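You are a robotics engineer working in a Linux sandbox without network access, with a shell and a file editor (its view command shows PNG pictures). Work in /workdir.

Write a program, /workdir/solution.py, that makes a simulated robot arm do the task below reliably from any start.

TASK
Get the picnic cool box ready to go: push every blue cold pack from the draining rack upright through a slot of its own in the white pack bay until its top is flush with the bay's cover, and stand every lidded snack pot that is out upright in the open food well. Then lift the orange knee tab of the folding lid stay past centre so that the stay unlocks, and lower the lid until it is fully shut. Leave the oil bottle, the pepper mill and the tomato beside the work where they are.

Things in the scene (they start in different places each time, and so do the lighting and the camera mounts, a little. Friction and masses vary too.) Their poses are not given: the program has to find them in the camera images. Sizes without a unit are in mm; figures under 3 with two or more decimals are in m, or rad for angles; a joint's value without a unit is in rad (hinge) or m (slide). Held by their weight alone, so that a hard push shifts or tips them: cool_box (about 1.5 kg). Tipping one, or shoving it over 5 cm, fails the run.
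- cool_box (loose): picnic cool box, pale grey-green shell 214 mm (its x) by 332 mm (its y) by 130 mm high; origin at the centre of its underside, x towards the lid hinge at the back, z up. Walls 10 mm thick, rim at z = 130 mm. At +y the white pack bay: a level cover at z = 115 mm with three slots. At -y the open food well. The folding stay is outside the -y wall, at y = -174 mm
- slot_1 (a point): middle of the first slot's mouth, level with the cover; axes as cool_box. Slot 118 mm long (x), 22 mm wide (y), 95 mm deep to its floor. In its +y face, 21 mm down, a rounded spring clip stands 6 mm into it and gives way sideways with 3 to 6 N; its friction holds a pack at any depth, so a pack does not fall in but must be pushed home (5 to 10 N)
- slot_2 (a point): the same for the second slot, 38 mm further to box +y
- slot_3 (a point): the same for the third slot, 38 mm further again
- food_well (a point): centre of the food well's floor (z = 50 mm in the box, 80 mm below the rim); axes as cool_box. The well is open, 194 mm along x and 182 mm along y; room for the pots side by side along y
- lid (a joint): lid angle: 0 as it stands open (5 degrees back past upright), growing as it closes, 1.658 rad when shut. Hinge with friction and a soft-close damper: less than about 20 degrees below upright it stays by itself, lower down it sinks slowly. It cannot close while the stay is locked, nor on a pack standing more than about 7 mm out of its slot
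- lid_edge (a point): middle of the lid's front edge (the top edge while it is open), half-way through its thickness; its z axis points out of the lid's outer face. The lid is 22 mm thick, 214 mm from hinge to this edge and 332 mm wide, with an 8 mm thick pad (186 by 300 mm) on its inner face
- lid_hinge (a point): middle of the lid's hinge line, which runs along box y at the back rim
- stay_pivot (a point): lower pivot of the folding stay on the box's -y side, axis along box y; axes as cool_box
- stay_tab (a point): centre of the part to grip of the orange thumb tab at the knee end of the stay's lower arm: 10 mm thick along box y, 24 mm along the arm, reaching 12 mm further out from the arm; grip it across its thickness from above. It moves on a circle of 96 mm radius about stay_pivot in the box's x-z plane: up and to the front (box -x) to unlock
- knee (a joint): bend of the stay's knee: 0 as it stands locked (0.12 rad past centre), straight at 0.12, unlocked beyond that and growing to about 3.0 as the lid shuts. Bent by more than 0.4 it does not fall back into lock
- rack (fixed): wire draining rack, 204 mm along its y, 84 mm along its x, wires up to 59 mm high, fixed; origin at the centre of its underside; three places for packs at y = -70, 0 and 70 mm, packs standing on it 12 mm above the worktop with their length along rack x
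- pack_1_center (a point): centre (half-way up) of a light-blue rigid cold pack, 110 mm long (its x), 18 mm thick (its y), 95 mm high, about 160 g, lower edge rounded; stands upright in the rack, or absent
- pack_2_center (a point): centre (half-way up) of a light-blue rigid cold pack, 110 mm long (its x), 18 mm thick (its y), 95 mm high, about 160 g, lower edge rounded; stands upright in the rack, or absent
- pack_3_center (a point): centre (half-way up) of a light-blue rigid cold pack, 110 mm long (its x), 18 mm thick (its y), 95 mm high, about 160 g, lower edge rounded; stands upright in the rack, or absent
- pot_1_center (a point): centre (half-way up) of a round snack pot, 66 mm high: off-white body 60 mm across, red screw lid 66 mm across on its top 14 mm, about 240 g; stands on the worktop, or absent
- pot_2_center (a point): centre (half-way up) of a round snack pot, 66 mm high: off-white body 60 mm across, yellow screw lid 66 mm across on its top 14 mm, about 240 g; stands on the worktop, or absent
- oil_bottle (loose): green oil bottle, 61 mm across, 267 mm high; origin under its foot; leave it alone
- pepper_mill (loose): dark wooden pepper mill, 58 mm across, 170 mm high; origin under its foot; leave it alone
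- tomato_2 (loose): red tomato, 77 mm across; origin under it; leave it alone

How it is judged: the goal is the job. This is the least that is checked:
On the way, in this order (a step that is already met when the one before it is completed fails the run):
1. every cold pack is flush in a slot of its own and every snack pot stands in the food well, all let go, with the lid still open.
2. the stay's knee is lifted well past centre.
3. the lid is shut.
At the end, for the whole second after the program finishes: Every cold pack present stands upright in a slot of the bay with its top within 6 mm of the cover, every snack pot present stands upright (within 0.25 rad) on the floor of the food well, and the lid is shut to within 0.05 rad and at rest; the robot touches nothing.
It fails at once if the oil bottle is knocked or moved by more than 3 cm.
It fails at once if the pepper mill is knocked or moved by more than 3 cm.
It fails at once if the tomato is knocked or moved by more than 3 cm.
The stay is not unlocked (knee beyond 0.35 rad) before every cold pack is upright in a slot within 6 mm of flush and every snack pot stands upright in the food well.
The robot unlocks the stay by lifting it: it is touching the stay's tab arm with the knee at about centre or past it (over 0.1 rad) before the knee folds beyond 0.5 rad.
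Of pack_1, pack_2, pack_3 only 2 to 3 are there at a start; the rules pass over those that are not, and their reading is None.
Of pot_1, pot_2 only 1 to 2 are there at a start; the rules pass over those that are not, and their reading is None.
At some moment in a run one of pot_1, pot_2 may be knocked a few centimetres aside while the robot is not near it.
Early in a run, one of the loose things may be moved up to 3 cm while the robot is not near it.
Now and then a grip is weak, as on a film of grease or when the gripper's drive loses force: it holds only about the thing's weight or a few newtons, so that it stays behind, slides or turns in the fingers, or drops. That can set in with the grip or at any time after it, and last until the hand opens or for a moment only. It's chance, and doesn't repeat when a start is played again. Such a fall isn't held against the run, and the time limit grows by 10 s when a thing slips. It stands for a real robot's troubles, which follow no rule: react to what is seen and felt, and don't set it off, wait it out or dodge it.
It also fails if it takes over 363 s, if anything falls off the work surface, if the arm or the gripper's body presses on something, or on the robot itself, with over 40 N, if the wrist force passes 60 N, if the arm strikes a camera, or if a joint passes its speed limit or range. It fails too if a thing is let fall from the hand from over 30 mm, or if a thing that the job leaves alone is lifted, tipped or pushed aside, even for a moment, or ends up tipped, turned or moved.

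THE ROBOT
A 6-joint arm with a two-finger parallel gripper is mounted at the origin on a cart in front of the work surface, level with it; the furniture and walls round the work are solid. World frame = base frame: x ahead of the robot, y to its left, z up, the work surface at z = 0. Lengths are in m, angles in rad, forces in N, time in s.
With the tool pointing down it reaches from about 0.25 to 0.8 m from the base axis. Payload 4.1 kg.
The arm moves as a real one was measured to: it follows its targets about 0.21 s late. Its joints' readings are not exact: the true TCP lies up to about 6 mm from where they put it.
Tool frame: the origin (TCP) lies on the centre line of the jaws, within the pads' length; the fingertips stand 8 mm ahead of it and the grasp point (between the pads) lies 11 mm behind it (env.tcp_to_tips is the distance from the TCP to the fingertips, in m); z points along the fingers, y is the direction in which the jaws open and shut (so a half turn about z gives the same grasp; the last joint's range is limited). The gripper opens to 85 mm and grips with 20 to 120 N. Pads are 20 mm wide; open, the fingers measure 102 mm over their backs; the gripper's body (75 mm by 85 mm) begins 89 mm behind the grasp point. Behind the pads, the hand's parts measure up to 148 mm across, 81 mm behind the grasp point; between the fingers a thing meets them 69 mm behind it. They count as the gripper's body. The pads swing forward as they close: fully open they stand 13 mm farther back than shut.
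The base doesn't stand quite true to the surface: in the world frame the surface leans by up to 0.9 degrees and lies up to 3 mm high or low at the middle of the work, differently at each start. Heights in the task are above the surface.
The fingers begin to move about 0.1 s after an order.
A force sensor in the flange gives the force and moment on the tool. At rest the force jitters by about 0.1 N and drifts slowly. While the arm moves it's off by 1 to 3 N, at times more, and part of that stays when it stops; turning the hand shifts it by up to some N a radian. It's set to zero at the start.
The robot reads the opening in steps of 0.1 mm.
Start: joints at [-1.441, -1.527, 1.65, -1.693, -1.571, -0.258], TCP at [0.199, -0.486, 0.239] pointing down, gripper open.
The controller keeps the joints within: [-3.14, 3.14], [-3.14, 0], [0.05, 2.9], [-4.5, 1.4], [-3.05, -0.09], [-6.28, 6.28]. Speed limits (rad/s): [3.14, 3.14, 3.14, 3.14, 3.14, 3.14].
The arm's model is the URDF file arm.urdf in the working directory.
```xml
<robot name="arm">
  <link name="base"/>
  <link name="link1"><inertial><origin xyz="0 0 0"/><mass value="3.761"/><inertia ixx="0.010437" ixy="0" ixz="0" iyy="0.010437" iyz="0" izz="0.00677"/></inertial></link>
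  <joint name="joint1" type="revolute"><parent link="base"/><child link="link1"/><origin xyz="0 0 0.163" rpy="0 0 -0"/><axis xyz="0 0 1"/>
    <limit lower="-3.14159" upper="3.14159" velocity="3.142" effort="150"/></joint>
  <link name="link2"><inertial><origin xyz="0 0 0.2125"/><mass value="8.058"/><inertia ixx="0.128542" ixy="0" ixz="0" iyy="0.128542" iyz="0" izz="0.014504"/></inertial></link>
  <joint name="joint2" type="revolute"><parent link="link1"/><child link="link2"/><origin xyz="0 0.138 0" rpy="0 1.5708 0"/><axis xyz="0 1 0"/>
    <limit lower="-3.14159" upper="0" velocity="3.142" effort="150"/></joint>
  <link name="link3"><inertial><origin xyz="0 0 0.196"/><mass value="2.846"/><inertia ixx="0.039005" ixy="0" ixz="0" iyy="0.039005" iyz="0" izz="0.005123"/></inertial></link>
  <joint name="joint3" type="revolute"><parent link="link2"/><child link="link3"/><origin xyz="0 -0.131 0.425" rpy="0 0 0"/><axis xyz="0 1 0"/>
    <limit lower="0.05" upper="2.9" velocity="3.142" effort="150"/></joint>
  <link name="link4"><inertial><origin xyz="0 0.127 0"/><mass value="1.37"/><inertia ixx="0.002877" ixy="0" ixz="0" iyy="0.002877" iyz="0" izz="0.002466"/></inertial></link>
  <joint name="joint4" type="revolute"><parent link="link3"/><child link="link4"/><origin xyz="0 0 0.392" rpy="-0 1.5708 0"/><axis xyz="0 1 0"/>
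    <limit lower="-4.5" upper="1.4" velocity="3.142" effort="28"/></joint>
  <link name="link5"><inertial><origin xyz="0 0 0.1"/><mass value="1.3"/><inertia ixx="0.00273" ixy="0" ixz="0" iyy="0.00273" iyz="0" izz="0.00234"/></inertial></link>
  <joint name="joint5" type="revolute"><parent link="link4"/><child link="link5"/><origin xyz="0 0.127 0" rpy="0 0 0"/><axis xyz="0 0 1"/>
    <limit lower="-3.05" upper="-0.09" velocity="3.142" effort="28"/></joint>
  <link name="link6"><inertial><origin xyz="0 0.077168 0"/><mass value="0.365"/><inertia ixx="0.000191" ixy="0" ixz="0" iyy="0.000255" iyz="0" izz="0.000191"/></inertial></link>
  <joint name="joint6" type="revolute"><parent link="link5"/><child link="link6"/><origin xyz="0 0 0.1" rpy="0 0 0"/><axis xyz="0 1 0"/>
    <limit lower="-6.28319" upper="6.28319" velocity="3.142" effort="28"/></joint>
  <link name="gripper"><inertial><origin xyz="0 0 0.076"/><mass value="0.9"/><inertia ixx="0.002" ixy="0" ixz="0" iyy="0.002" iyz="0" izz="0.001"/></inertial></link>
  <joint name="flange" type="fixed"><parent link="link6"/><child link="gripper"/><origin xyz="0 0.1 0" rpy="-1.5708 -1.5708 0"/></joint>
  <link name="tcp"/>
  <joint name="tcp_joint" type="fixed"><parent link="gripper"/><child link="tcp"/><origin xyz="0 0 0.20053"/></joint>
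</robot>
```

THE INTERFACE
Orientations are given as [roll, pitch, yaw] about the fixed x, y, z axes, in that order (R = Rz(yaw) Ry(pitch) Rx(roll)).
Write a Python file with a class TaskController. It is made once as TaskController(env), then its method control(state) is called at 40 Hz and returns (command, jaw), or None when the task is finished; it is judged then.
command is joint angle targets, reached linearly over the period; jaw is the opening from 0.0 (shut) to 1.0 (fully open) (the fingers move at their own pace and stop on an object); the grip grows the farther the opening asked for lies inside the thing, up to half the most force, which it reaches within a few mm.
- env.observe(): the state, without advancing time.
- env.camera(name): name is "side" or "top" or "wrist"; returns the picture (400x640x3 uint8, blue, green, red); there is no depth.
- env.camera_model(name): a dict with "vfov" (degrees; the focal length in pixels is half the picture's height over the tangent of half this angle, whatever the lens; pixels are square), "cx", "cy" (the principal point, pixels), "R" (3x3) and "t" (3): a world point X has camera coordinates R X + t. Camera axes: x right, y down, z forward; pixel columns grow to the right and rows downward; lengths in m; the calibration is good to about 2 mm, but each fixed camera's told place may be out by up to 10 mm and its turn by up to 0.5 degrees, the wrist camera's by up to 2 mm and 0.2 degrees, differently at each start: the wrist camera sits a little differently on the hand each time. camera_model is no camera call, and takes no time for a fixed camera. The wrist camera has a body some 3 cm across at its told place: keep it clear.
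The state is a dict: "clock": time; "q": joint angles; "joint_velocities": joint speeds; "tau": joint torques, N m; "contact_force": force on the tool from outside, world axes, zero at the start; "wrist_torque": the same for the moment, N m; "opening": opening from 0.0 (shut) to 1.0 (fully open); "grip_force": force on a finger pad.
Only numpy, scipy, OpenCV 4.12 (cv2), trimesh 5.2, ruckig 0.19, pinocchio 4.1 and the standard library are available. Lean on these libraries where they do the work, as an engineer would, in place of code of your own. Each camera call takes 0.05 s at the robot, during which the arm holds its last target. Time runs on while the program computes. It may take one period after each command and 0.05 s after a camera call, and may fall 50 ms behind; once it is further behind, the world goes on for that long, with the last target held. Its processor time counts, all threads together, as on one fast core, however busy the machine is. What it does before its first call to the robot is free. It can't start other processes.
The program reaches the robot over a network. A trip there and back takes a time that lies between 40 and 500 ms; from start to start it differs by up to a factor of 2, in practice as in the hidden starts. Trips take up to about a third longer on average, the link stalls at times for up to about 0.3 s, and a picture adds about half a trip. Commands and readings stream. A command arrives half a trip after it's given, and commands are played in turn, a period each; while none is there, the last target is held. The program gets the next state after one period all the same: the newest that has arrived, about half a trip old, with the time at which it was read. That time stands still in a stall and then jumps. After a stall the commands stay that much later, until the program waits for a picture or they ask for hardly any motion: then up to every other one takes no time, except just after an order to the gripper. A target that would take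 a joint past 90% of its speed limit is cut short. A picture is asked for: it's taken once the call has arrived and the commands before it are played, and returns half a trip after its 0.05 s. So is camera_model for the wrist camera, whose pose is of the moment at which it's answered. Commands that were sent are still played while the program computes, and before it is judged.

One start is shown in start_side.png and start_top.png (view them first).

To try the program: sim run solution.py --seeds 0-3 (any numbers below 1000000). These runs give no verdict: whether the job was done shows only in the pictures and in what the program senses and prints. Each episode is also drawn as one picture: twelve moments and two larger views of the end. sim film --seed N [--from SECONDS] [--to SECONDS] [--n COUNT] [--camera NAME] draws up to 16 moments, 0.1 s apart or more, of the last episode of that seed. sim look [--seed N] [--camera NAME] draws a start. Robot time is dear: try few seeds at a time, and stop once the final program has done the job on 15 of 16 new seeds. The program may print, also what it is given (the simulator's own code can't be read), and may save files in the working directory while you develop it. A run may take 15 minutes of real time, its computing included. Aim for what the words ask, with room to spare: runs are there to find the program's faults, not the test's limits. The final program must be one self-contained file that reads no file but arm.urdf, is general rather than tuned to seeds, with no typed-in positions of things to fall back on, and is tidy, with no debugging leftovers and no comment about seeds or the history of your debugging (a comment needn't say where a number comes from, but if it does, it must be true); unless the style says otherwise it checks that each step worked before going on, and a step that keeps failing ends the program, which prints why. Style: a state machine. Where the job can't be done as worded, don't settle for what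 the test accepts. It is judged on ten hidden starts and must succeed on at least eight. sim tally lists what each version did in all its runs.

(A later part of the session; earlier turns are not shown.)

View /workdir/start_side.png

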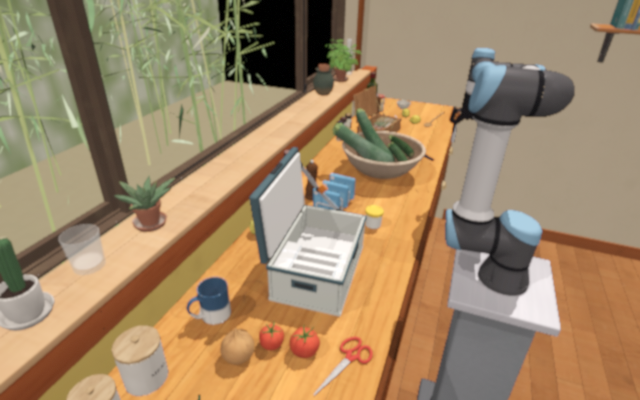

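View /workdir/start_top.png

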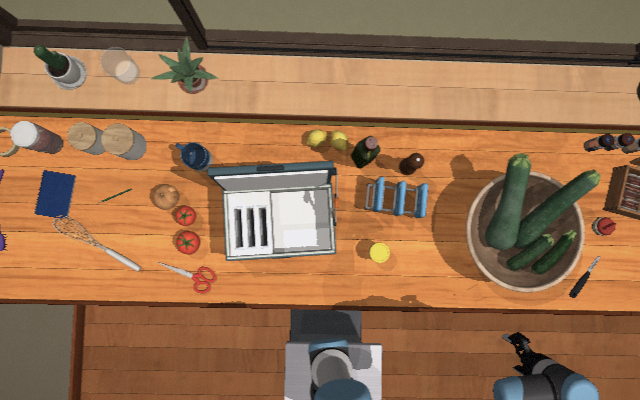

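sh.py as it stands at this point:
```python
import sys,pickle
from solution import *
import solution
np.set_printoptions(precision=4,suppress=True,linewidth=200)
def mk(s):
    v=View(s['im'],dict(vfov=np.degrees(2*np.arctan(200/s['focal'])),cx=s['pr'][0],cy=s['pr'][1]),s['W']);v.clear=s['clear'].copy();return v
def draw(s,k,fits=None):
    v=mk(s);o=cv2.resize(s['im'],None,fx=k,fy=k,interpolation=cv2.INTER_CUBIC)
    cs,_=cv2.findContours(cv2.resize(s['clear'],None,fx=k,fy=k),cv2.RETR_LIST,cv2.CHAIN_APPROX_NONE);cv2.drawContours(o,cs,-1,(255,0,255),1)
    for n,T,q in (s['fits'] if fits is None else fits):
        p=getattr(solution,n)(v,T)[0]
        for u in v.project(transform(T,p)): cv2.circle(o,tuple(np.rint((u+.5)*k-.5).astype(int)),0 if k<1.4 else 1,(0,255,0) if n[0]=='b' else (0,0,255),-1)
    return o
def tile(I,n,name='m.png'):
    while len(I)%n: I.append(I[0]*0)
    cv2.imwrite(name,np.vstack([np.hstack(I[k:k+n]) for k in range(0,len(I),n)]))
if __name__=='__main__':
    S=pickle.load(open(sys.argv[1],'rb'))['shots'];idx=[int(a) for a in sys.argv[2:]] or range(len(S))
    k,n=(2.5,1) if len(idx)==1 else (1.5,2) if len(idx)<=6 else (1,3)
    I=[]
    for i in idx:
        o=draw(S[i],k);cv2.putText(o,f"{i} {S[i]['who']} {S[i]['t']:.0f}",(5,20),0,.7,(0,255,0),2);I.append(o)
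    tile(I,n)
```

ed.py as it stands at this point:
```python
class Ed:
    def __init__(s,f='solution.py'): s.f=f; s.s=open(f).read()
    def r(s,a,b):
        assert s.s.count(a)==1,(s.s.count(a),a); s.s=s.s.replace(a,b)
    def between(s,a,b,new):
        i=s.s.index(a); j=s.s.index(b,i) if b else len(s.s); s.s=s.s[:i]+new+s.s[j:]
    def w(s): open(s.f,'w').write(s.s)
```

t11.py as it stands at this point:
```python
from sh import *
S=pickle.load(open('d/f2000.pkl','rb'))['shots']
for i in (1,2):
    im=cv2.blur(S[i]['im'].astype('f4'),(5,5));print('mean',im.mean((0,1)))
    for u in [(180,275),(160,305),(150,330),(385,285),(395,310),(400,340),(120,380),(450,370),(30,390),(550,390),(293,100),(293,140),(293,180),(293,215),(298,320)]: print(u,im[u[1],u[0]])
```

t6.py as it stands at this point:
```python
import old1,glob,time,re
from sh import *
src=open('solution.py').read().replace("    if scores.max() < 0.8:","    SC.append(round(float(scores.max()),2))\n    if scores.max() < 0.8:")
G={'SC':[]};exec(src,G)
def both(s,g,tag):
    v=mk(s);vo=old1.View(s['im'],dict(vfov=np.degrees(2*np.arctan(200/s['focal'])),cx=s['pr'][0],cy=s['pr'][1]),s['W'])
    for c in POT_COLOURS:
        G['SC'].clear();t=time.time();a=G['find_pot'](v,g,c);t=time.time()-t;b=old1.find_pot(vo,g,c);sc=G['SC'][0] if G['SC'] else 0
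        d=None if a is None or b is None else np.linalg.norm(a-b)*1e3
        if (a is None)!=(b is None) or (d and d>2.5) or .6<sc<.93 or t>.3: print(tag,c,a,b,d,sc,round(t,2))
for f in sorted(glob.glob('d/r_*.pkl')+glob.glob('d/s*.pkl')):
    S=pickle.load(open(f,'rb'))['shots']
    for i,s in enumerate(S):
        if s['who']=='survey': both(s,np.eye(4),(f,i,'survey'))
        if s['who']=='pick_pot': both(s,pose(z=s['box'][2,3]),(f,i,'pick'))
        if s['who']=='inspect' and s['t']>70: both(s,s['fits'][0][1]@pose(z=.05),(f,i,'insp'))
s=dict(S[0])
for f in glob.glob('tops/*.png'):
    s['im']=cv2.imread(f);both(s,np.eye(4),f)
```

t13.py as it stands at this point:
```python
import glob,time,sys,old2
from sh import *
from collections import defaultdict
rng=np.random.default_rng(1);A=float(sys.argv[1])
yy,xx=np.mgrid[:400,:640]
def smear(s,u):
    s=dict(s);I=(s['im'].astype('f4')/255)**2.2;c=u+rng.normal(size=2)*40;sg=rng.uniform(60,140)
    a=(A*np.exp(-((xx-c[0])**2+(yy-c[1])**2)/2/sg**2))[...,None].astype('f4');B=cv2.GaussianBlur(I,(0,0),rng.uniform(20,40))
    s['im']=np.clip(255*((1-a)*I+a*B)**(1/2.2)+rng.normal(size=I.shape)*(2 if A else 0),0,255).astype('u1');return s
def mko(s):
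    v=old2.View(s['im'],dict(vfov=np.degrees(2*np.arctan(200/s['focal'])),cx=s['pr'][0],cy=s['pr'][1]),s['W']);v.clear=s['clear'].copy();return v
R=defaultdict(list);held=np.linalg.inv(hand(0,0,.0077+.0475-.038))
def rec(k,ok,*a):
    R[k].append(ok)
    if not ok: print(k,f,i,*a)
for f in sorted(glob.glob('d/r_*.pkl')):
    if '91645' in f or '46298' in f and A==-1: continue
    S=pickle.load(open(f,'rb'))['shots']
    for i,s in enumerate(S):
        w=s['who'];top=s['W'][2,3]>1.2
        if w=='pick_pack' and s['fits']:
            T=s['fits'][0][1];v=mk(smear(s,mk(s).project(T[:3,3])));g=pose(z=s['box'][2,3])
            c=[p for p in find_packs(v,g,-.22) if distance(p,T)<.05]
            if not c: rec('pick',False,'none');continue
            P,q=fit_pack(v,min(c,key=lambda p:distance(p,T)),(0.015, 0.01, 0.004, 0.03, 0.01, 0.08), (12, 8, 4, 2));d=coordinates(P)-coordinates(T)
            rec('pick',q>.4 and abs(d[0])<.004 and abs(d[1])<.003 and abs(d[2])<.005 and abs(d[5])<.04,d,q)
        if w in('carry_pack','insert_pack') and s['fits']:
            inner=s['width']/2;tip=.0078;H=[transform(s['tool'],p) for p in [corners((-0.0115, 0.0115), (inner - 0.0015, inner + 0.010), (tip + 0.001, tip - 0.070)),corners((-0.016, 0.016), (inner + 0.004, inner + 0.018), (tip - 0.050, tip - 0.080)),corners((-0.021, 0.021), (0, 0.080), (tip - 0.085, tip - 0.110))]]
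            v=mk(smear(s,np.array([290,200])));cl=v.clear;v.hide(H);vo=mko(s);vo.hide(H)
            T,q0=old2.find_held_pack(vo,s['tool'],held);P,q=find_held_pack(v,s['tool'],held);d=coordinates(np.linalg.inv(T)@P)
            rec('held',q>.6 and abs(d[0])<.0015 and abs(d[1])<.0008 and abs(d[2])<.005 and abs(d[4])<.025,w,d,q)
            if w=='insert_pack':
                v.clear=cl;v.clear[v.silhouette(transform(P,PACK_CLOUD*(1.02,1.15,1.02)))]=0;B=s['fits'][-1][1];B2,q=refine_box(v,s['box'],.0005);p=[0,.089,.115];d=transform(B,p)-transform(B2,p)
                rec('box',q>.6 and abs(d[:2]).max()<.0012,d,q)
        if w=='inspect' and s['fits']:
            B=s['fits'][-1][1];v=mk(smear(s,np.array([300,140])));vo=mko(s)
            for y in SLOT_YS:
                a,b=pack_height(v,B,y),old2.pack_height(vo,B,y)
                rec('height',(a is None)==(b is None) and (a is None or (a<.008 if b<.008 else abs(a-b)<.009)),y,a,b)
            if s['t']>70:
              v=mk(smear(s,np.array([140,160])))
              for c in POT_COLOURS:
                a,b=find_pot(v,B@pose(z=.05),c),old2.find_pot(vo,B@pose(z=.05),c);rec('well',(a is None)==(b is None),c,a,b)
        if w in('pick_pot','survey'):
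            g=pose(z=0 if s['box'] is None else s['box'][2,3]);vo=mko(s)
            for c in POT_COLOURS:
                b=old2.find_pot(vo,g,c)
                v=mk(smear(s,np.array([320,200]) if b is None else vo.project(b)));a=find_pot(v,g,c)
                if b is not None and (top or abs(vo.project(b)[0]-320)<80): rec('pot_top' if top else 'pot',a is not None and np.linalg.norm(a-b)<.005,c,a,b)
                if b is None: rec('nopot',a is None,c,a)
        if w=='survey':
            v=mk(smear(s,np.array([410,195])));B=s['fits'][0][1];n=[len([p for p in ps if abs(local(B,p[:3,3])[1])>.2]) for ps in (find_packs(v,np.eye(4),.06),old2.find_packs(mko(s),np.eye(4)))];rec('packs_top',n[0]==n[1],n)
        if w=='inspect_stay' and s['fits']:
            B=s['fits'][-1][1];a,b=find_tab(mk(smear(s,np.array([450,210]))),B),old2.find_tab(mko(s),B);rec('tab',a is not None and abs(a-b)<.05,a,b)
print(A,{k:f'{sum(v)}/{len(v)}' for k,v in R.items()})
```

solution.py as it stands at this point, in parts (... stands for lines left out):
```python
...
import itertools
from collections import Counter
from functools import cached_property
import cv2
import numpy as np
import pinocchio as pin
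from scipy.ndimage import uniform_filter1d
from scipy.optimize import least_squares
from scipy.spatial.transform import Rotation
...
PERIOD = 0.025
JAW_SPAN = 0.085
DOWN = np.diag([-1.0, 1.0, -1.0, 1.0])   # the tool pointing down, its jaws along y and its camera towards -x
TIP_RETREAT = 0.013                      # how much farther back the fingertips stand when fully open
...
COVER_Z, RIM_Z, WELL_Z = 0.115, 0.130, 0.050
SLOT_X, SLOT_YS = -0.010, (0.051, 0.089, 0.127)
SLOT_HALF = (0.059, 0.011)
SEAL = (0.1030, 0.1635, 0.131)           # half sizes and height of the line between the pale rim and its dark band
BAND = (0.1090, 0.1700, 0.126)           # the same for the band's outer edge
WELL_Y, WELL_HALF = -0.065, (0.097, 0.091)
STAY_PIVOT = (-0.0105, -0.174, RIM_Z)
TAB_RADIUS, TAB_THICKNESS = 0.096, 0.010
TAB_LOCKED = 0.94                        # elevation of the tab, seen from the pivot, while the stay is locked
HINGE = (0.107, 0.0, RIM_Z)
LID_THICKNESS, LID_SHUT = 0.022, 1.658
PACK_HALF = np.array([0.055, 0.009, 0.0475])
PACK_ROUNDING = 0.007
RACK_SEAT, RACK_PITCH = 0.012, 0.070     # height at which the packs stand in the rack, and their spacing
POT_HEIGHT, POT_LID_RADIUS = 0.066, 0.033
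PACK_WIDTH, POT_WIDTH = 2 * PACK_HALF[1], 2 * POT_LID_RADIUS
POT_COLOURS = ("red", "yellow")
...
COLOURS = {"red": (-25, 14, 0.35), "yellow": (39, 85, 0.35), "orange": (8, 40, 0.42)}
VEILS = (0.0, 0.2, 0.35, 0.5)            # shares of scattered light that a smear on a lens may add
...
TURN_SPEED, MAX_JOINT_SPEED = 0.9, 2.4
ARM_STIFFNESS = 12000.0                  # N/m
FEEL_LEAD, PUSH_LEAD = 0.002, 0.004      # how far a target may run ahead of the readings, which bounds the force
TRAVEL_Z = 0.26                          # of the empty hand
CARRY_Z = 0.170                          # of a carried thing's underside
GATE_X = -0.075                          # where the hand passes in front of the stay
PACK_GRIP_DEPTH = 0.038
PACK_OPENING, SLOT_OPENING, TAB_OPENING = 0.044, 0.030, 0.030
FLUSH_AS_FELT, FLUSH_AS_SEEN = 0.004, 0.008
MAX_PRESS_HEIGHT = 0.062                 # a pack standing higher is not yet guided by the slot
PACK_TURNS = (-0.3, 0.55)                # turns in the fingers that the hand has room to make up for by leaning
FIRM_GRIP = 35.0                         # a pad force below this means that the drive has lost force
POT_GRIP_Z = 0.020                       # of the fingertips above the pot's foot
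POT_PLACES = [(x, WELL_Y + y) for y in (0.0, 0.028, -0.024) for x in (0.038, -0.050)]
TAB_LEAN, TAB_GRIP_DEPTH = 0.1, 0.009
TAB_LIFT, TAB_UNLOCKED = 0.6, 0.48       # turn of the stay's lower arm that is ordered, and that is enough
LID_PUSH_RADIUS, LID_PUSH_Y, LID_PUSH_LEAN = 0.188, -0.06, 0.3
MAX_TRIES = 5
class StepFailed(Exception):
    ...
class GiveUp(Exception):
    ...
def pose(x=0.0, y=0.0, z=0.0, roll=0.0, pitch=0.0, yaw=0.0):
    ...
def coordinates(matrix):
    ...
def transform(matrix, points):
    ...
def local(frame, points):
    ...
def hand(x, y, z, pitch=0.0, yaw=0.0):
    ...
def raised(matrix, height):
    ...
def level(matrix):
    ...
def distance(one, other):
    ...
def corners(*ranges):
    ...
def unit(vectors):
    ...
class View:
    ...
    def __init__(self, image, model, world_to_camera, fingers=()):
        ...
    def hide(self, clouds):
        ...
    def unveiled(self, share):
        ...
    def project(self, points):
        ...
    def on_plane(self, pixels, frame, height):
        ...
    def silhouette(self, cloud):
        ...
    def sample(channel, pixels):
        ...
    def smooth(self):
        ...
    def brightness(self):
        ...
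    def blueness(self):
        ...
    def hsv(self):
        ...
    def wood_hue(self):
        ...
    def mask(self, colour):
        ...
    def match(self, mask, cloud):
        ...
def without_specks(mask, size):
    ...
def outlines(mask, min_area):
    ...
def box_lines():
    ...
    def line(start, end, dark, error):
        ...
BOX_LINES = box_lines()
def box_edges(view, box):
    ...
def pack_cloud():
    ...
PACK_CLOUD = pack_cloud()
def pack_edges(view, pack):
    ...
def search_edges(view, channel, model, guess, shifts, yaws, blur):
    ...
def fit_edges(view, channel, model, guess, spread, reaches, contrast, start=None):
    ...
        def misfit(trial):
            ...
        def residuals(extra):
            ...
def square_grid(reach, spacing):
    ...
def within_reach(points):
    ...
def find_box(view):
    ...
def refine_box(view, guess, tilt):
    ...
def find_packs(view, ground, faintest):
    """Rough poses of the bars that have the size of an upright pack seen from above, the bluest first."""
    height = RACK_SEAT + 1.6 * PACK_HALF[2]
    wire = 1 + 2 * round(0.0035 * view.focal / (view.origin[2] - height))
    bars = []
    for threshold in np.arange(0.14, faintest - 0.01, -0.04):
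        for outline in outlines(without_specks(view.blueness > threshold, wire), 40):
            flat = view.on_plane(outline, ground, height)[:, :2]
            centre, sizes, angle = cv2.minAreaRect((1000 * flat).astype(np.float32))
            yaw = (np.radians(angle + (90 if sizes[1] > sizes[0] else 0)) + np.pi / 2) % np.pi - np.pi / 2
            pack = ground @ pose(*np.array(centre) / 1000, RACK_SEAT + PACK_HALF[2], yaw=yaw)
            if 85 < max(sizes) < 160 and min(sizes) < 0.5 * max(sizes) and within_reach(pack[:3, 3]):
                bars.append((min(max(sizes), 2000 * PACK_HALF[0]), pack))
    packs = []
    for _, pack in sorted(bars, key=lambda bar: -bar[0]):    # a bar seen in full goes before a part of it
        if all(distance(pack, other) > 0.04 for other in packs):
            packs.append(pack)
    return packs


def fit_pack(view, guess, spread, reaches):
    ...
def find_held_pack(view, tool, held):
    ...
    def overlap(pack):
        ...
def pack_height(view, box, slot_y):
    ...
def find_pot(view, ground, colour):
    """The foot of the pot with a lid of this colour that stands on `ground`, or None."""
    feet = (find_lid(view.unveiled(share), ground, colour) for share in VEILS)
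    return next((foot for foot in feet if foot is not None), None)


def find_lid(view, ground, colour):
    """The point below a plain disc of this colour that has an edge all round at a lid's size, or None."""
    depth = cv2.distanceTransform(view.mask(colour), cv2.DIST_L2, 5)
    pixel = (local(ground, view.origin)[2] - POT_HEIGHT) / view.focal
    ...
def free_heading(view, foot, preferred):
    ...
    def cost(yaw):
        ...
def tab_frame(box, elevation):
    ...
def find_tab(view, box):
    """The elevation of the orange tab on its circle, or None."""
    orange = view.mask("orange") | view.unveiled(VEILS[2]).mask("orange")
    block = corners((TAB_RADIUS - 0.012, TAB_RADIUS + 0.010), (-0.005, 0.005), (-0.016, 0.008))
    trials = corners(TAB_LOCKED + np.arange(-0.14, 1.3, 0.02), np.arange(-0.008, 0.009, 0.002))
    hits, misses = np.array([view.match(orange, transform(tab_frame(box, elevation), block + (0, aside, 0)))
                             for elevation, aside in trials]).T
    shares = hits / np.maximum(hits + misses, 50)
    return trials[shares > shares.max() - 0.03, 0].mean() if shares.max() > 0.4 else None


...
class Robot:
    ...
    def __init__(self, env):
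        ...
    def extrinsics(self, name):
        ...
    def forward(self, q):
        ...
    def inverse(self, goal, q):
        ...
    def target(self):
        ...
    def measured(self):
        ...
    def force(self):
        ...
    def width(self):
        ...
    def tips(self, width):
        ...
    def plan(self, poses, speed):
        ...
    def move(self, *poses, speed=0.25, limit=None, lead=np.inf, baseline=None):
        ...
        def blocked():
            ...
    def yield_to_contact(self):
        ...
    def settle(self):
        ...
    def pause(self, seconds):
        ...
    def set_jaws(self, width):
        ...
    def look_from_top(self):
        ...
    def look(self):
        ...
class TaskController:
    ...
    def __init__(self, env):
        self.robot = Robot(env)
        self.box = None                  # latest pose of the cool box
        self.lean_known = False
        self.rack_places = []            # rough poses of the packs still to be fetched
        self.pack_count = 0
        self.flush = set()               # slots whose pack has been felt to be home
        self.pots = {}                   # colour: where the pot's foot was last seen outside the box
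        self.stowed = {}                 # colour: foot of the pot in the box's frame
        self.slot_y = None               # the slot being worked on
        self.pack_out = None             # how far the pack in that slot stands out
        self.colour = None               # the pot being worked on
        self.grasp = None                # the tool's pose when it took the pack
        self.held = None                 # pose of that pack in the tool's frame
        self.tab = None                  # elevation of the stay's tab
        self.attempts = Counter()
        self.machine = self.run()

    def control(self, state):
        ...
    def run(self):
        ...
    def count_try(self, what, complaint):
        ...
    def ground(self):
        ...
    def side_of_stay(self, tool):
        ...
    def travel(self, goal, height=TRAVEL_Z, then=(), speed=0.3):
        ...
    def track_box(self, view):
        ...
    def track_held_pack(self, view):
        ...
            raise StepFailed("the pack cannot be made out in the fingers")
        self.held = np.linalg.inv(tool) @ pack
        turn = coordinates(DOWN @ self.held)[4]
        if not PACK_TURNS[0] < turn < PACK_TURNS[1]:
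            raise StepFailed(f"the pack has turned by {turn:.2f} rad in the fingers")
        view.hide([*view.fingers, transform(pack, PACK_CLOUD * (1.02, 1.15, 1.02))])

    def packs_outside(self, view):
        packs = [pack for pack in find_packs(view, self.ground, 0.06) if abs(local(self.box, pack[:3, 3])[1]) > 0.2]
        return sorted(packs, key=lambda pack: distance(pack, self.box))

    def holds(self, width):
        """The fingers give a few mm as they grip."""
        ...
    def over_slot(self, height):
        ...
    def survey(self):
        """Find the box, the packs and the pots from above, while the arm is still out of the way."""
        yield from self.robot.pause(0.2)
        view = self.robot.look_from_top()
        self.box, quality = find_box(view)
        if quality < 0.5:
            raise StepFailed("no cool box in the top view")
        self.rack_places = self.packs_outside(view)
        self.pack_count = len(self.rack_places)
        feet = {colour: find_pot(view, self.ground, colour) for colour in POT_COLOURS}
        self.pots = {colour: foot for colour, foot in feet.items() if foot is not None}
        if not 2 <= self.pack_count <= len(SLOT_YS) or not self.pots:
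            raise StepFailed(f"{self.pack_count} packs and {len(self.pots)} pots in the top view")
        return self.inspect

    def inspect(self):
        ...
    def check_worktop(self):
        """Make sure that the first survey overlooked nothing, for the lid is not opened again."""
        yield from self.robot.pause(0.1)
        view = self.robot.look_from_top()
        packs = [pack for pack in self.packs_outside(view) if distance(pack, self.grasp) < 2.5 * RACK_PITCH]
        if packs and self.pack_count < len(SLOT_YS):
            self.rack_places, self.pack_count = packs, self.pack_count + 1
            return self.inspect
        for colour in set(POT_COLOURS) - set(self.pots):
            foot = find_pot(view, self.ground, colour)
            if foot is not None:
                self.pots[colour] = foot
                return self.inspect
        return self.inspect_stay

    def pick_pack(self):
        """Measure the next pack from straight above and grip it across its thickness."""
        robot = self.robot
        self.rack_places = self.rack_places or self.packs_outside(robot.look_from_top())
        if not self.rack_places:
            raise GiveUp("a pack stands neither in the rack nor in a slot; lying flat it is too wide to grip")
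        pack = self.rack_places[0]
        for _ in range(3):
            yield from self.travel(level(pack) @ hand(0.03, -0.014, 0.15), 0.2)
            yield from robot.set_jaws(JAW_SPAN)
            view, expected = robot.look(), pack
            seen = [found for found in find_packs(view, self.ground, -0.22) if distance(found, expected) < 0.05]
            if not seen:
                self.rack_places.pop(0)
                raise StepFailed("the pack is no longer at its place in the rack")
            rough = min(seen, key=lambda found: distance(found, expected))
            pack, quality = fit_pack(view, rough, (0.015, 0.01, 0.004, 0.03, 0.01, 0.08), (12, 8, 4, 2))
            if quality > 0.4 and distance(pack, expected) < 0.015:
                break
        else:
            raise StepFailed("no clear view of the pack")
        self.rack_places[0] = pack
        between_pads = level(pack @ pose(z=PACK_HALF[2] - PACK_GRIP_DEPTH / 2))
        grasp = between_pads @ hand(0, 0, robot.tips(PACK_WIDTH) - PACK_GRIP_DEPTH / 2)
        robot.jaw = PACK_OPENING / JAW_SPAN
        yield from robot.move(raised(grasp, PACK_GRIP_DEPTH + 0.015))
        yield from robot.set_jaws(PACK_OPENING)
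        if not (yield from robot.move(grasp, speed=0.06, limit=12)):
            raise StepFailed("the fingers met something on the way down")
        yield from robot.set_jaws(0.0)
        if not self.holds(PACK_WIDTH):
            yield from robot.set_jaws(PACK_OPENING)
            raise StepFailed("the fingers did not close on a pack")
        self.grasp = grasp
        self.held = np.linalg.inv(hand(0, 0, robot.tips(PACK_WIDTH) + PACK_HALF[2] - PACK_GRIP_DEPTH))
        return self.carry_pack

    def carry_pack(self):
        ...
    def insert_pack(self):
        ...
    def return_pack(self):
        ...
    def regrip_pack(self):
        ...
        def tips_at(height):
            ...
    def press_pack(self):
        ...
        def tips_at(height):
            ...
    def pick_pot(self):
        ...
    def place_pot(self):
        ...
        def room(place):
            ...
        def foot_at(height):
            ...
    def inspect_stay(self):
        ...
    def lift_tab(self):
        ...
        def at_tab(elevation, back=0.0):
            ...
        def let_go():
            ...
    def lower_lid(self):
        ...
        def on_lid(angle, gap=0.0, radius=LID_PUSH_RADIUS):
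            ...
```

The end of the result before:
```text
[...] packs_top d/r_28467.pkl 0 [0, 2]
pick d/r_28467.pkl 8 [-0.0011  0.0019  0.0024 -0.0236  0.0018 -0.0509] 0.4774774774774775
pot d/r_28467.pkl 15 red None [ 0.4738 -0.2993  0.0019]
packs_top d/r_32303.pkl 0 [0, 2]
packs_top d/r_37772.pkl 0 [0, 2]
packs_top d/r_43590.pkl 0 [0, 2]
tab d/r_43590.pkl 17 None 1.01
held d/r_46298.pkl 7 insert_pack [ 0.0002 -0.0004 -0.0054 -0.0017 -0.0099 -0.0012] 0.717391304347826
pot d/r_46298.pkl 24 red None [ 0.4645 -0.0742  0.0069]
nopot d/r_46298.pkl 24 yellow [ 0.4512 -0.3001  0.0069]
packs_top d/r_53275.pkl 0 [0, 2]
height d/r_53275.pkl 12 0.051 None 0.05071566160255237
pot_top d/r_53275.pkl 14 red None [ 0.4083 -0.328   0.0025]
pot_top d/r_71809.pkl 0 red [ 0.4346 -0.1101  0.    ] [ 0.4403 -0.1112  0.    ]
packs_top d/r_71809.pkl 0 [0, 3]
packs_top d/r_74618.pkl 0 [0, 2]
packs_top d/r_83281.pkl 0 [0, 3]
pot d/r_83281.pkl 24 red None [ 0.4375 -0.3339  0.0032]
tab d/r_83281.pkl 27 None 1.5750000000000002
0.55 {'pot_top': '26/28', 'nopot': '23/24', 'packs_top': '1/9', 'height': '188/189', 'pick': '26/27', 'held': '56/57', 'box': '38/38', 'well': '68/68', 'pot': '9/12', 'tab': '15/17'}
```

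```bash
cd /workdir; cat > t14.py <<'E'
import glob
from sh import *
s=dict(pickle.load(open('d/f2000.pkl','rb'))['shots'][0]);I=[];W=[]
for f in sorted(glob.glob('tops/*.png')+glob.glob('tops2/*.png')):
    s['im']=cv2.imread(f);v=mk(s);B,q=find_box(v);g=np.eye(4)
    P=[[p for p in find_packs(v,g,t) if abs(local(B,p[:3,3])[1])>.2] for t in (.06,-.02,-.1,-.18)]
    bl=[round(float(np.median(v.sample(v.blueness,v.project(transform(p,corners(np.linspace(-.04,.04,9),[0],[.03])))))),2) for p in P[1]]
    pots=[c for c in POT_COLOURS if find_pot(v,g,c) is not None];n=[len(p) for p in P]
    if len(set(n))>1 or q<.85 or min(bl)<.14 or not pots: print(f,round(q,2),n,bl,[p[:2,3].round(2) for p in P[-1]] if len(set(n))>1 else '')
    if 'tops2' in f:
        o=s['im'][150:290,330:490].copy();cv2.putText(o,f"{f[6:9]} {n[0]}{''.join(c[0] for c in pots)}",(2,135),0,.55,(0,0,0),2);I.append(o)
tile(I,10)
E
python t14.py
```

View /workdir/m.png

```text
tops/0.png 0.97 [2, 2, 2, 4] [0.25, 0.25] [array([ 0.63, -0.27]), array([ 0.62, -0.2 ]), array([ 0.37, -0.52]), array([ 0.57, -0.46])]
tops/11.png 0.96 [3, 3, 3, 6] [0.26, 0.26, 0.26] [array([ 0.58, -0.26]), array([ 0.58, -0.19]), array([ 0.59, -0.12]), array([ 0.35, -0.52]), array([ 0.55, -0.45]), array([ 0.73, -0.15])]
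tops/12.png 0.99 [2, 2, 2, 4] [0.26, 0.26] [array([ 0.6 , -0.29]), array([ 0.37, -0.48]), array([ 0.58, -0.43]), array([ 0.61, -0.22])]
tops/13.png 0.99 [3, 3, 3, 5] [0.19, 0.19, 0.21] [array([ 0.63, -0.2 ]), array([ 0.65, -0.13]), array([ 0.41, -0.53]), array([ 0.61, -0.45]), array([ 0.62, -0.27])]
tops/15.png 0.98 [2, 2, 2, 4] [0.2, 0.2] [array([ 0.38, -0.52]), array([ 0.62, -0.31]), array([ 0.63, -0.25]), array([ 0.59, -0.46])]
tops/16.png 0.98 [3, 3, 3, 5] [0.26, 0.26, 0.25] [array([ 0.39, -0.51]), array([ 0.63, -0.17]), array([ 0.63, -0.31]), array([ 0.64, -0.25]), array([ 0.59, -0.44])]
tops/2.png 0.98 [2, 3, 3, 3] [0.24, 0.23, 0.03] [array([ 0.63, -0.27]), array([ 0.64, -0.2 ]), array([ 0.28, -0.01])]
tops/20.png 0.78 [2, 2, 2, 2] [0.17, 0.1] 
tops/21.png 0.93 [2, 2, 2, 3] [0.23, 0.23] [array([ 0.35, -0.48]), array([ 0.61, -0.17]), array([ 0.62, -0.09])]
tops/24.png 0.98 [3, 3, 3, 4] [0.25, 0.24, 0.25] [array([ 0.63, -0.29]), array([ 0.65, -0.15]), array([ 0.64, -0.22]), array([ 0.39, -0.53])]
tops/27.png 0.91 [3, 3, 3, 4] [0.26, 0.26, 0.26] [array([ 0.64, -0.24]), array([ 0.66, -0.11]), array([ 0.39, -0.47]), array([ 0.64, -0.17])]
tops/3.png 0.98 [3, 3, 3, 4] [0.25, 0.25, 0.26] [array([ 0.4 , -0.52]), array([ 0.62, -0.29]), array([ 0.62, -0.22]), array([ 0.63, -0.15])]
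tops/4.png 0.99 [3, 3, 3, 5] [0.25, 0.25, 0.25] [array([ 0.61, -0.28]), array([ 0.61, -0.21]), array([ 0.63, -0.14]), array([ 0.37, -0.5 ]), array([ 0.57, -0.43])]
tops/5.png 0.97 [3, 3, 3, 4] [0.24, 0.24, 0.24] [array([ 0.59, -0.28]), array([ 0.6 , -0.21]), array([ 0.62, -0.15]), array([ 0.39, -0.5 ])]
tops/6.png 0.99 [3, 3, 3, 5] [0.19, 0.17, 0.2] [array([ 0.66, -0.13]), array([ 0.38, -0.49]), array([ 0.58, -0.43]), array([ 0.64, -0.26]), array([ 0.65, -0.2 ])]
tops/7.png 0.97 [3, 3, 3, 5] [0.26, 0.25, 0.26] [array([ 0.41, -0.48]), array([ 0.6 , -0.42]), array([ 0.65, -0.23]), array([ 0.63, -0.16]), array([ 0.63, -0.09])]
tops/8.png 0.98 [2, 2, 2, 3] [0.21, 0.22] [array([ 0.64, -0.14]), array([ 0.39, -0.5 ]), array([ 0.63, -0.21])]
tops2/302.png 0.99 [2, 2, 2, 3] [0.21, 0.21] [array([ 0.39, -0.49]), array([ 0.63, -0.29]), array([ 0.62, -0.15])]
tops2/303.png 0.97 [3, 3, 3, 4] [0.27, 0.27, 0.26] [array([ 0.37, -0.51]), array([ 0.62, -0.17]), array([ 0.62, -0.31]), array([ 0.62, -0.24])]
tops2/307.png 0.96 [2, 2, 2, 2] [0.13, 0.19] 
tops2/311.png 0.85 [3, 3, 3, 4] [0.21, 0.2, 0.22] [array([ 0.57, -0.26]), array([ 0.59, -0.19]), array([ 0.6 , -0.12]), array([ 0.35, -0.49])]
tops2/315.png 0.97 [3, 3, 3, 5] [0.18, 0.16, 0.14] [array([ 0.63, -0.28]), array([ 0.37, -0.51]), array([ 0.57, -0.45]), array([ 0.64, -0.21]), array([ 0.64, -0.13])]
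tops2/317.png 0.98 [2, 2, 2, 4] [0.15, 0.17] [array([ 0.59, -0.26]), array([ 0.59, -0.13]), array([ 0.56, -0.41]), array([ 0.36, -0.48])]
tops2/318.png 0.95 [3, 3, 4, 4] [0.19, 0.14, 0.2] [array([ 0.45, -0.6 ]), array([ 0.62, -0.19]), array([ 0.62, -0.25]), array([ 0.62, -0.12])]
tops2/319.png 1.0 [3, 3, 3, 4] [0.25, 0.25, 0.26] [array([ 0.61, -0.21]), array([ 0.37, -0.49]), array([ 0.61, -0.27]), array([ 0.59, -0.14])]
tops2/320.png 0.98 [3, 3, 3, 4] [0.22, 0.23, 0.23] [array([ 0.63, -0.3 ]), array([ 0.39, -0.51]), array([ 0.62, -0.16]), array([ 0.63, -0.23])]
tops2/322.png 0.98 [2, 2, 2, 3] [0.18, 0.18] [array([ 0.62, -0.25]), array([ 0.61, -0.32]), array([ 0.36, -0.53])]
tops2/324.png 0.99 [3, 3, 3, 4] [0.24, 0.24, 0.24] [array([ 0.41, -0.5 ]), array([ 0.65, -0.25]), array([ 0.63, -0.18]), array([ 0.63, -0.12])]
tops2/327.png 0.94 [3, 3, 3, 4] [0.25, 0.26, 0.27] [array([ 0.38, -0.47]), array([ 0.62, -0.28]), array([ 0.62, -0.21]), array([ 0.62, -0.14])]
tops2/330.png 0.97 [2, 2, 2, 3] [0.23, 0.23] [array([ 0.61, -0.3 ]), array([ 0.61, -0.23]), array([ 0.36, -0.51])]
tops2/332.png 0.98 [3, 3, 4, 4] [0.14, 0.18, 0.2] [array([ 0.43, -0.62]), array([ 0.61, -0.15]), array([ 0.59, -0.22]), array([ 0.59, -0.29])]
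tops2/334.png 0.83 [3, 3, 3, 5] [0.17, 0.18, 0.19] [array([ 0.38, -0.5 ]), array([ 0.57, -0.43]), array([ 0.61, -0.29]), array([ 0.61, -0.22]), array([ 0.6 , -0.15])]
tops2/336.png 0.98 [3, 3, 3, 5] [0.26, 0.26, 0.27] [array([ 0.58, -0.29]), array([ 0.6 , -0.22]), array([ 0.36, -0.51]), array([ 0.56, -0.45]), array([ 0.62, -0.16])]
tops2/339.png 0.98 [2, 2, 2, 4] [0.2, 0.19] [array([ 0.37, -0.5 ]), array([ 0.59, -0.44]), array([ 0.6, -0.2]), array([ 0.6 , -0.13])]
tops2/340.png 0.96 [3, 3, 3, 4] [0.19, 0.16, 0.17] [array([ 0.66, -0.13]), array([ 0.64, -0.27]), array([ 0.65, -0.2 ]), array([ 0.39, -0.49])]
tops2/342.png 0.96 [2, 2, 2, 4] [0.25, 0.24] [array([ 0.66, -0.12]), array([ 0.42, -0.5 ]), array([ 0.61, -0.44]), array([ 0.63, -0.26])]
tops2/346.png 0.99 [2, 2, 2, 3] [0.18, 0.19] [array([ 0.62, -0.2 ]), array([ 0.62, -0.13]), array([ 0.38, -0.49])]
tops2/347.png 0.98 [3, 3, 3, 4] [0.25, 0.22, 0.24] [array([ 0.64, -0.28]), array([ 0.67, -0.14]), array([ 0.65, -0.21]), array([ 0.4 , -0.54])]
tops2/348.png 0.99 [3, 3, 3, 4] [0.26, 0.26, 0.26] [array([ 0.36, -0.51]), array([ 0.6 , -0.17]), array([ 0.61, -0.3 ]), array([ 0.6 , -0.24])]
tops2/350.png 0.99 [2, 2, 2, 4] [0.25, 0.24] [array([ 0.6 , -0.26]), array([ 0.36, -0.5 ]), array([ 0.62, -0.12]), array([ 0.56, -0.43])]
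tops2/352.png 0.95 [3, 3, 3, 6] [0.14, 0.17, 0.22] [array([ 0.4 , -0.52]), array([ 0.6 , -0.45]), array([ 0.65, -0.23]), array([ 0.65, -0.3 ]), array([ 0.65, -0.16]), array([ 0.37, -0.65])]
tops2/354.png 0.81 [3, 3, 3, 3] [0.17, 0.17, 0.17] 
tops2/355.png 1.0 [3, 3, 3, 4] [0.17, 0.19, 0.14] [array([ 0.63, -0.24]), array([ 0.61, -0.44]), array([ 0.63, -0.31]), array([ 0.65, -0.17])]
tops2/358.png 0.97 [3, 3, 3, 4] [0.16, 0.15, 0.17] [array([ 0.59, -0.45]), array([ 0.62, -0.31]), array([ 0.62, -0.24]), array([ 0.62, -0.17])]
tops2/360.png 0.99 [2, 2, 3, 6] [0.18, 0.19] [array([0.41, 0.63]), array([ 0.61, -0.18]), array([ 0.38, -0.54]), array([ 0.58, -0.47]), array([ 0.61, -0.25]), array([0.38, 0.46])]
tops2/361.png 0.94 [2, 2, 2, 4] [0.26, 0.26] [array([ 0.61, -0.24]), array([ 0.38, -0.48]), array([ 0.58, -0.43]), array([ 0.62, -0.1 ])]
tops2/365.png 0.98 [2, 3, 3, 5] [0.16, 0.21, 0.18] [array([0.2 , 0.04]), array([ 0.4 , -0.47]), array([ 0.59, -0.41]), array([ 0.63, -0.28]), array([ 0.64, -0.21])]
tops2/368.png 0.97 [2, 2, 2, 3] [0.26, 0.26] [array([ 0.36, -0.53]), array([ 0.6 , -0.25]), array([ 0.6 , -0.18])]
tops2/369.png 0.99 [2, 2, 2, 3] [0.18, 0.18] [array([ 0.61, -0.14]), array([ 0.35, -0.5 ]), array([ 0.6, -0.2])]
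tops2/370.png 0.9 [3, 3, 4, 4] [0.2, 0.16, 0.2] [array([0.43, 0.63]), array([ 0.62, -0.32]), array([ 0.61, -0.18]), array([ 0.61, -0.25])]
tops2/371.png 0.99 [4, 4, 4, 5] [0.18, 0.26, 0.26, 0.26] [array([0.2 , 0.03]), array([ 0.41, -0.49]), array([ 0.65, -0.27]), array([ 0.65, -0.2 ]), array([ 0.63, -0.14])]
tops2/372.png 0.99 [2, 2, 2, 3] [0.27, 0.27] [array([ 0.66, -0.15]), array([ 0.66, -0.22]), array([ 0.41, -0.54])]
tops2/374.png 0.99 [2, 2, 2, 4] [0.26, 0.26] [array([ 0.38, -0.5 ]), array([ 0.59, -0.44]), array([ 0.62, -0.25]), array([ 0.62, -0.18])]
tops2/375.png 0.98 [3, 3, 3, 4] [0.26, 0.26, 0.26] [array([ 0.66, -0.16]), array([ 0.41, -0.49]), array([ 0.64, -0.1 ]), array([ 0.66, -0.24])]
tops2/378.png 0.98 [3, 3, 3, 4] [0.22, 0.24, 0.2] [array([ 0.61, -0.24]), array([ 0.4 , -0.49]), array([ 0.62, -0.17]), array([ 0.63, -0.1 ])]
```

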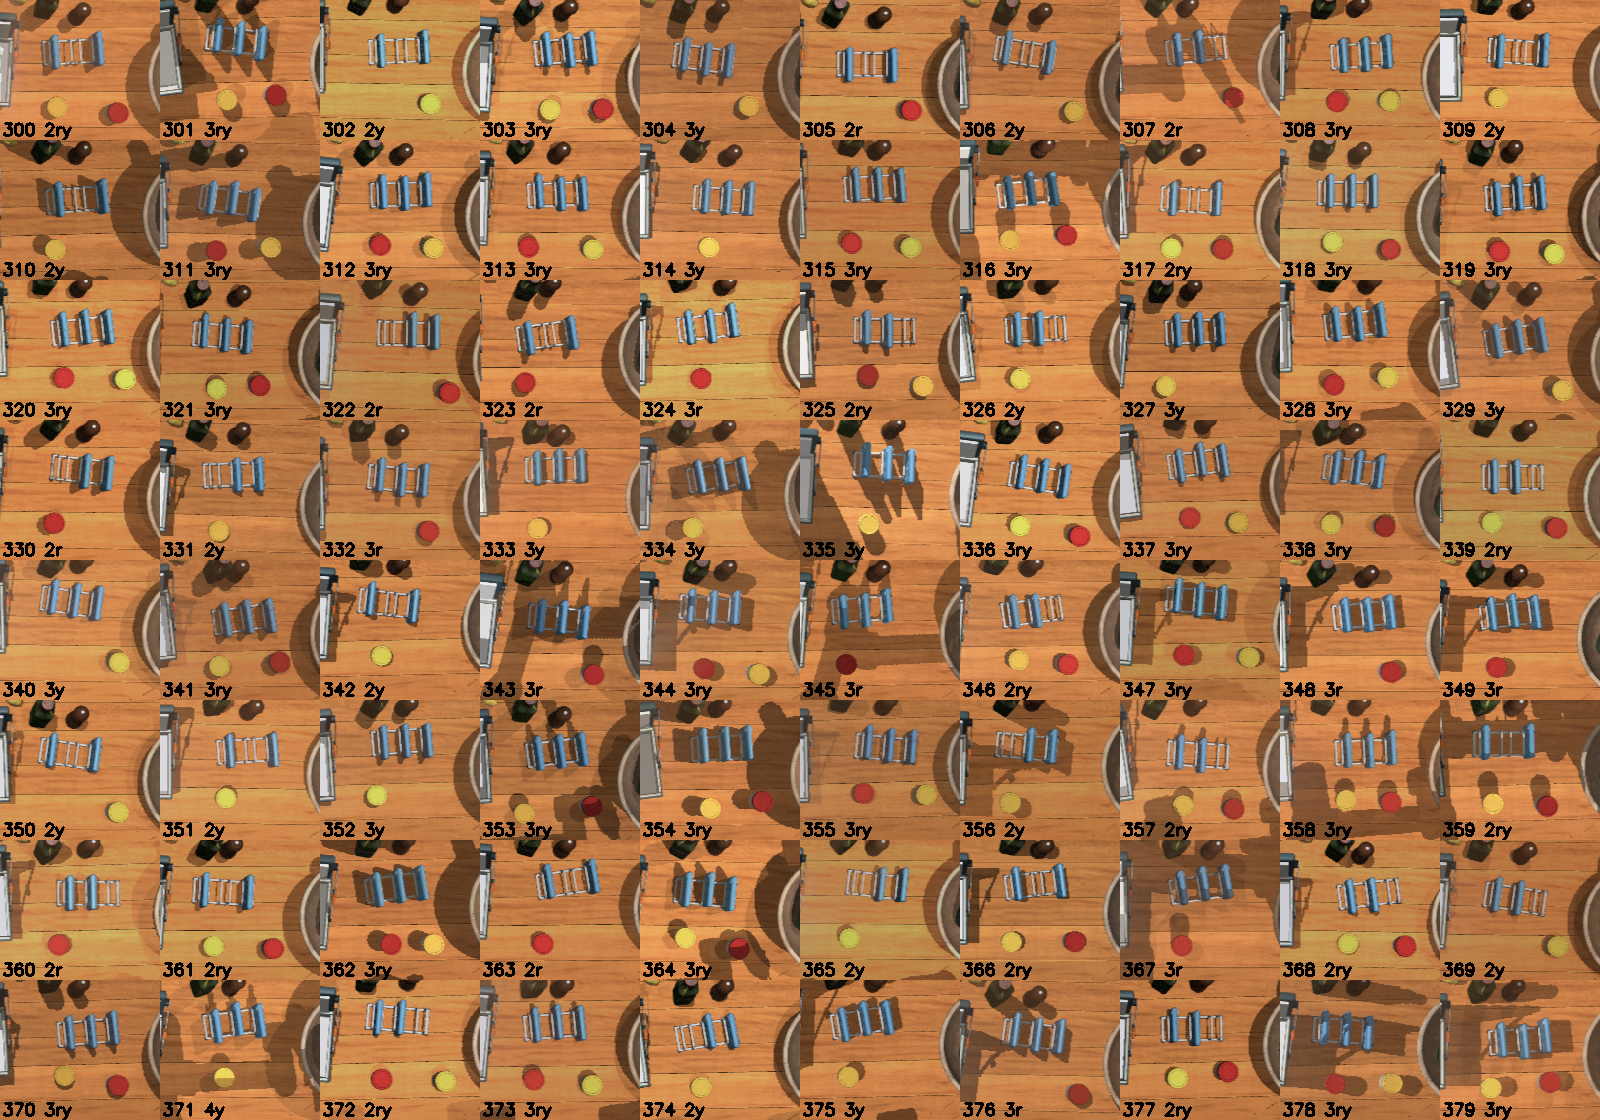

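```bash
cd /workdir; python - <<'E'
from ed import Ed
e=Ed()
e.between("    def packs_outside","    def holds",'''    def packs_in_rack(self, view):
        """The packs in the top view, nearest the box first. The rack is where the most bars stand side by side."""
        bars = [bar for bar in find_packs(view, self.ground, -0.06) if abs(local(self.box, bar[:3, 3])[1]) > 0.2]

        def beside(place):
            offsets = [abs(coordinates(np.linalg.inv(place) @ bar)) for bar in bars]
            return [bar for bar, (x, y, *_, yaw) in zip(bars, offsets) if x < 0.06 and y < 2.4 * RACK_PITCH and yaw < 0.4]

        if self.rack is None and bars:
            self.rack = max(bars, key=lambda bar: len(beside(bar)))
        return sorted(beside(self.rack), key=lambda pack: distance(pack, self.box)) if bars else []

''')
e.r("self.rack_places = self.packs_outside(view)","self.rack = None\n        self.rack_places = self.packs_in_rack(view)")
e.r("self.packs_outside(robot.look_from_top())","self.packs_in_rack(robot.look_from_top())")
e.r("[pack for pack in self.packs_outside(view) if distance(pack, self.grasp) < 2.5 * RACK_PITCH]","self.packs_in_rack(view)")
e.r("        self.rack_places = [] ","        self.rack = None                 # pose of one of the rack's places\n        self.rack_places = [] ")
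e.r("of an upright pack seen from above, the bluest first.","of an upright pack seen from above, down to a blueness.")
e.r('''    feet = (find_lid(view.unveiled(share), ground, colour) for share in VEILS)
    return next((foot for foot in feet if foot is not None), None)


def find_lid(view, ground, colour):
    """The point below a plain disc of this colour that has an edge all round at a lid's size, or None."""
    depth = cv2.distanceTransform(view.mask(colour), cv2.DIST_L2, 5)
''','''    mask = 0
    for share in VEILS:
        clearer = view.unveiled(share)
        mask = mask | clearer.mask(colour)
        foot = find_lid(clearer, ground, mask)
        if foot is not None:
            return foot
    return None


def find_lid(view, ground, mask):
    """The point below a solid disc of the mask that has an edge all round at a lid's size, or None."""
    depth = cv2.distanceTransform(mask, cv2.DIST_L2, 5)
''')
e.r('''    orange = view.mask("orange") | view.unveiled(VEILS[2]).mask("orange")
''','''    orange = np.any([view.unveiled(share).mask("orange") for share in VEILS], axis=0)
''')
e.r("and yaw < 0.4]","and yaw < 0.4]") 
e.r("            return [bar for bar, (x, y, *_, yaw) in zip(bars, offsets) if x < 0.06 and y < 2.4 * RACK_PITCH and yaw < 0.4]","            return [bar for bar, (x, y, *_, yaw) in zip(bars, offsets)\n                    if x < 0.06 and y < 2.4 * RACK_PITCH and yaw < 0.4]")
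e.w()
E
cat > t15.py <<'E'
import glob,old2,types
from sh import *
s=dict(pickle.load(open('d/f2000.pkl','rb'))['shots'][0]);n=0
for f in sorted(glob.glob('tops/*.png')+glob.glob('tops2/*.png')):
    s['im']=cv2.imread(f);v=mk(s);B,q=find_box(v);g=np.eye(4)
    vo=old2.View(s['im'],v.model,s['W'])
    c=types.SimpleNamespace(box=B,ground=g,rack=None);a=len(TaskController.packs_in_rack(c,v));b=len([p for p in old2.find_packs(vo,g) if abs(local(B,p[:3,3])[1])>.2 and p[0,3]>.4])
    pa=[find_pot(v,g,k) is None for k in POT_COLOURS];pb=[old2.find_pot(vo,g,k) is None for k in POT_COLOURS];n+=1
    if a!=b or pa!=pb: print(f,a,b,pa,pb)
print(n)
for f in sorted(glob.glob('d/r_*.pkl')):
    S=pickle.load(open(f,'rb'))['shots'];c=types.SimpleNamespace(box=S[0]['fits'][0][1],ground=g,rack=None)
    print(f,[len(TaskController.packs_in_rack(c,mk(s))) for s in S if s['W'][2,3]>1.2])
E
export OMP_NUM_THREADS=1 OPENBLAS_NUM_THREADS=1; sed -i 's/find_packs(v,np.eye(4),.06)/find_packs(v,np.eye(4),-.06)/' t13.py; for a in 0 0.4 0.55; do python t13.py $a > o$a.txt 2>&1 & done; python t15.py; wait; cat o0.txt o0.4.txt; tail -n 1 o0.55.txt; awk 'length>120{print FNR": "$0}' solution.py
```

```text
110
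d/r_28467.pkl [2, 0]
d/r_32303.pkl [2, 0]
d/r_37772.pkl [2, 0, 0]
d/r_43590.pkl [2, 0]
d/r_46298.pkl [3, 0, 0]
d/r_53275.pkl [2, 0, 0]
d/r_71809.pkl [3, 0, 0]
d/r_74618.pkl [2, 2, 2]
d/r_83281.pkl [3, 0]
d/r_91645.pkl [2, 0, 0]
nopot d/r_46298.pkl 24 yellow [ 0.451  -0.2995  0.0069]
0.0 {'pot_top': '28/28', 'nopot': '23/24', 'packs_top': '9/9', 'height': '189/189', 'pick': '27/27', 'held': '57/57', 'box': '38/38', 'well': '68/68', 'pot': '12/12', 'tab': '17/17'}
pick d/r_28467.pkl 8 [-0.0013  0.0016  0.0025 -0.0291  0.0024 -0.0491] 0.4954954954954955
nopot d/r_46298.pkl 24 yellow [ 0.4508 -0.2994  0.0069]
0.4 {'pot_top': '28/28', 'nopot': '23/24', 'packs_top': '9/9', 'height': '189/189', 'pick': '26/27', 'held': '57/57', 'box': '38/38', 'well': '68/68', 'pot': '12/12', 'tab': '17/17'}
0.55 {'pot_top': '26/28', 'nopot': '23/24', 'packs_top': '5/9', 'height': '188/189', 'pick': '26/27', 'held': '56/57', 'box': '38/38', 'well': '68/68', 'pot': '9/12', 'tab': '17/17'}
```

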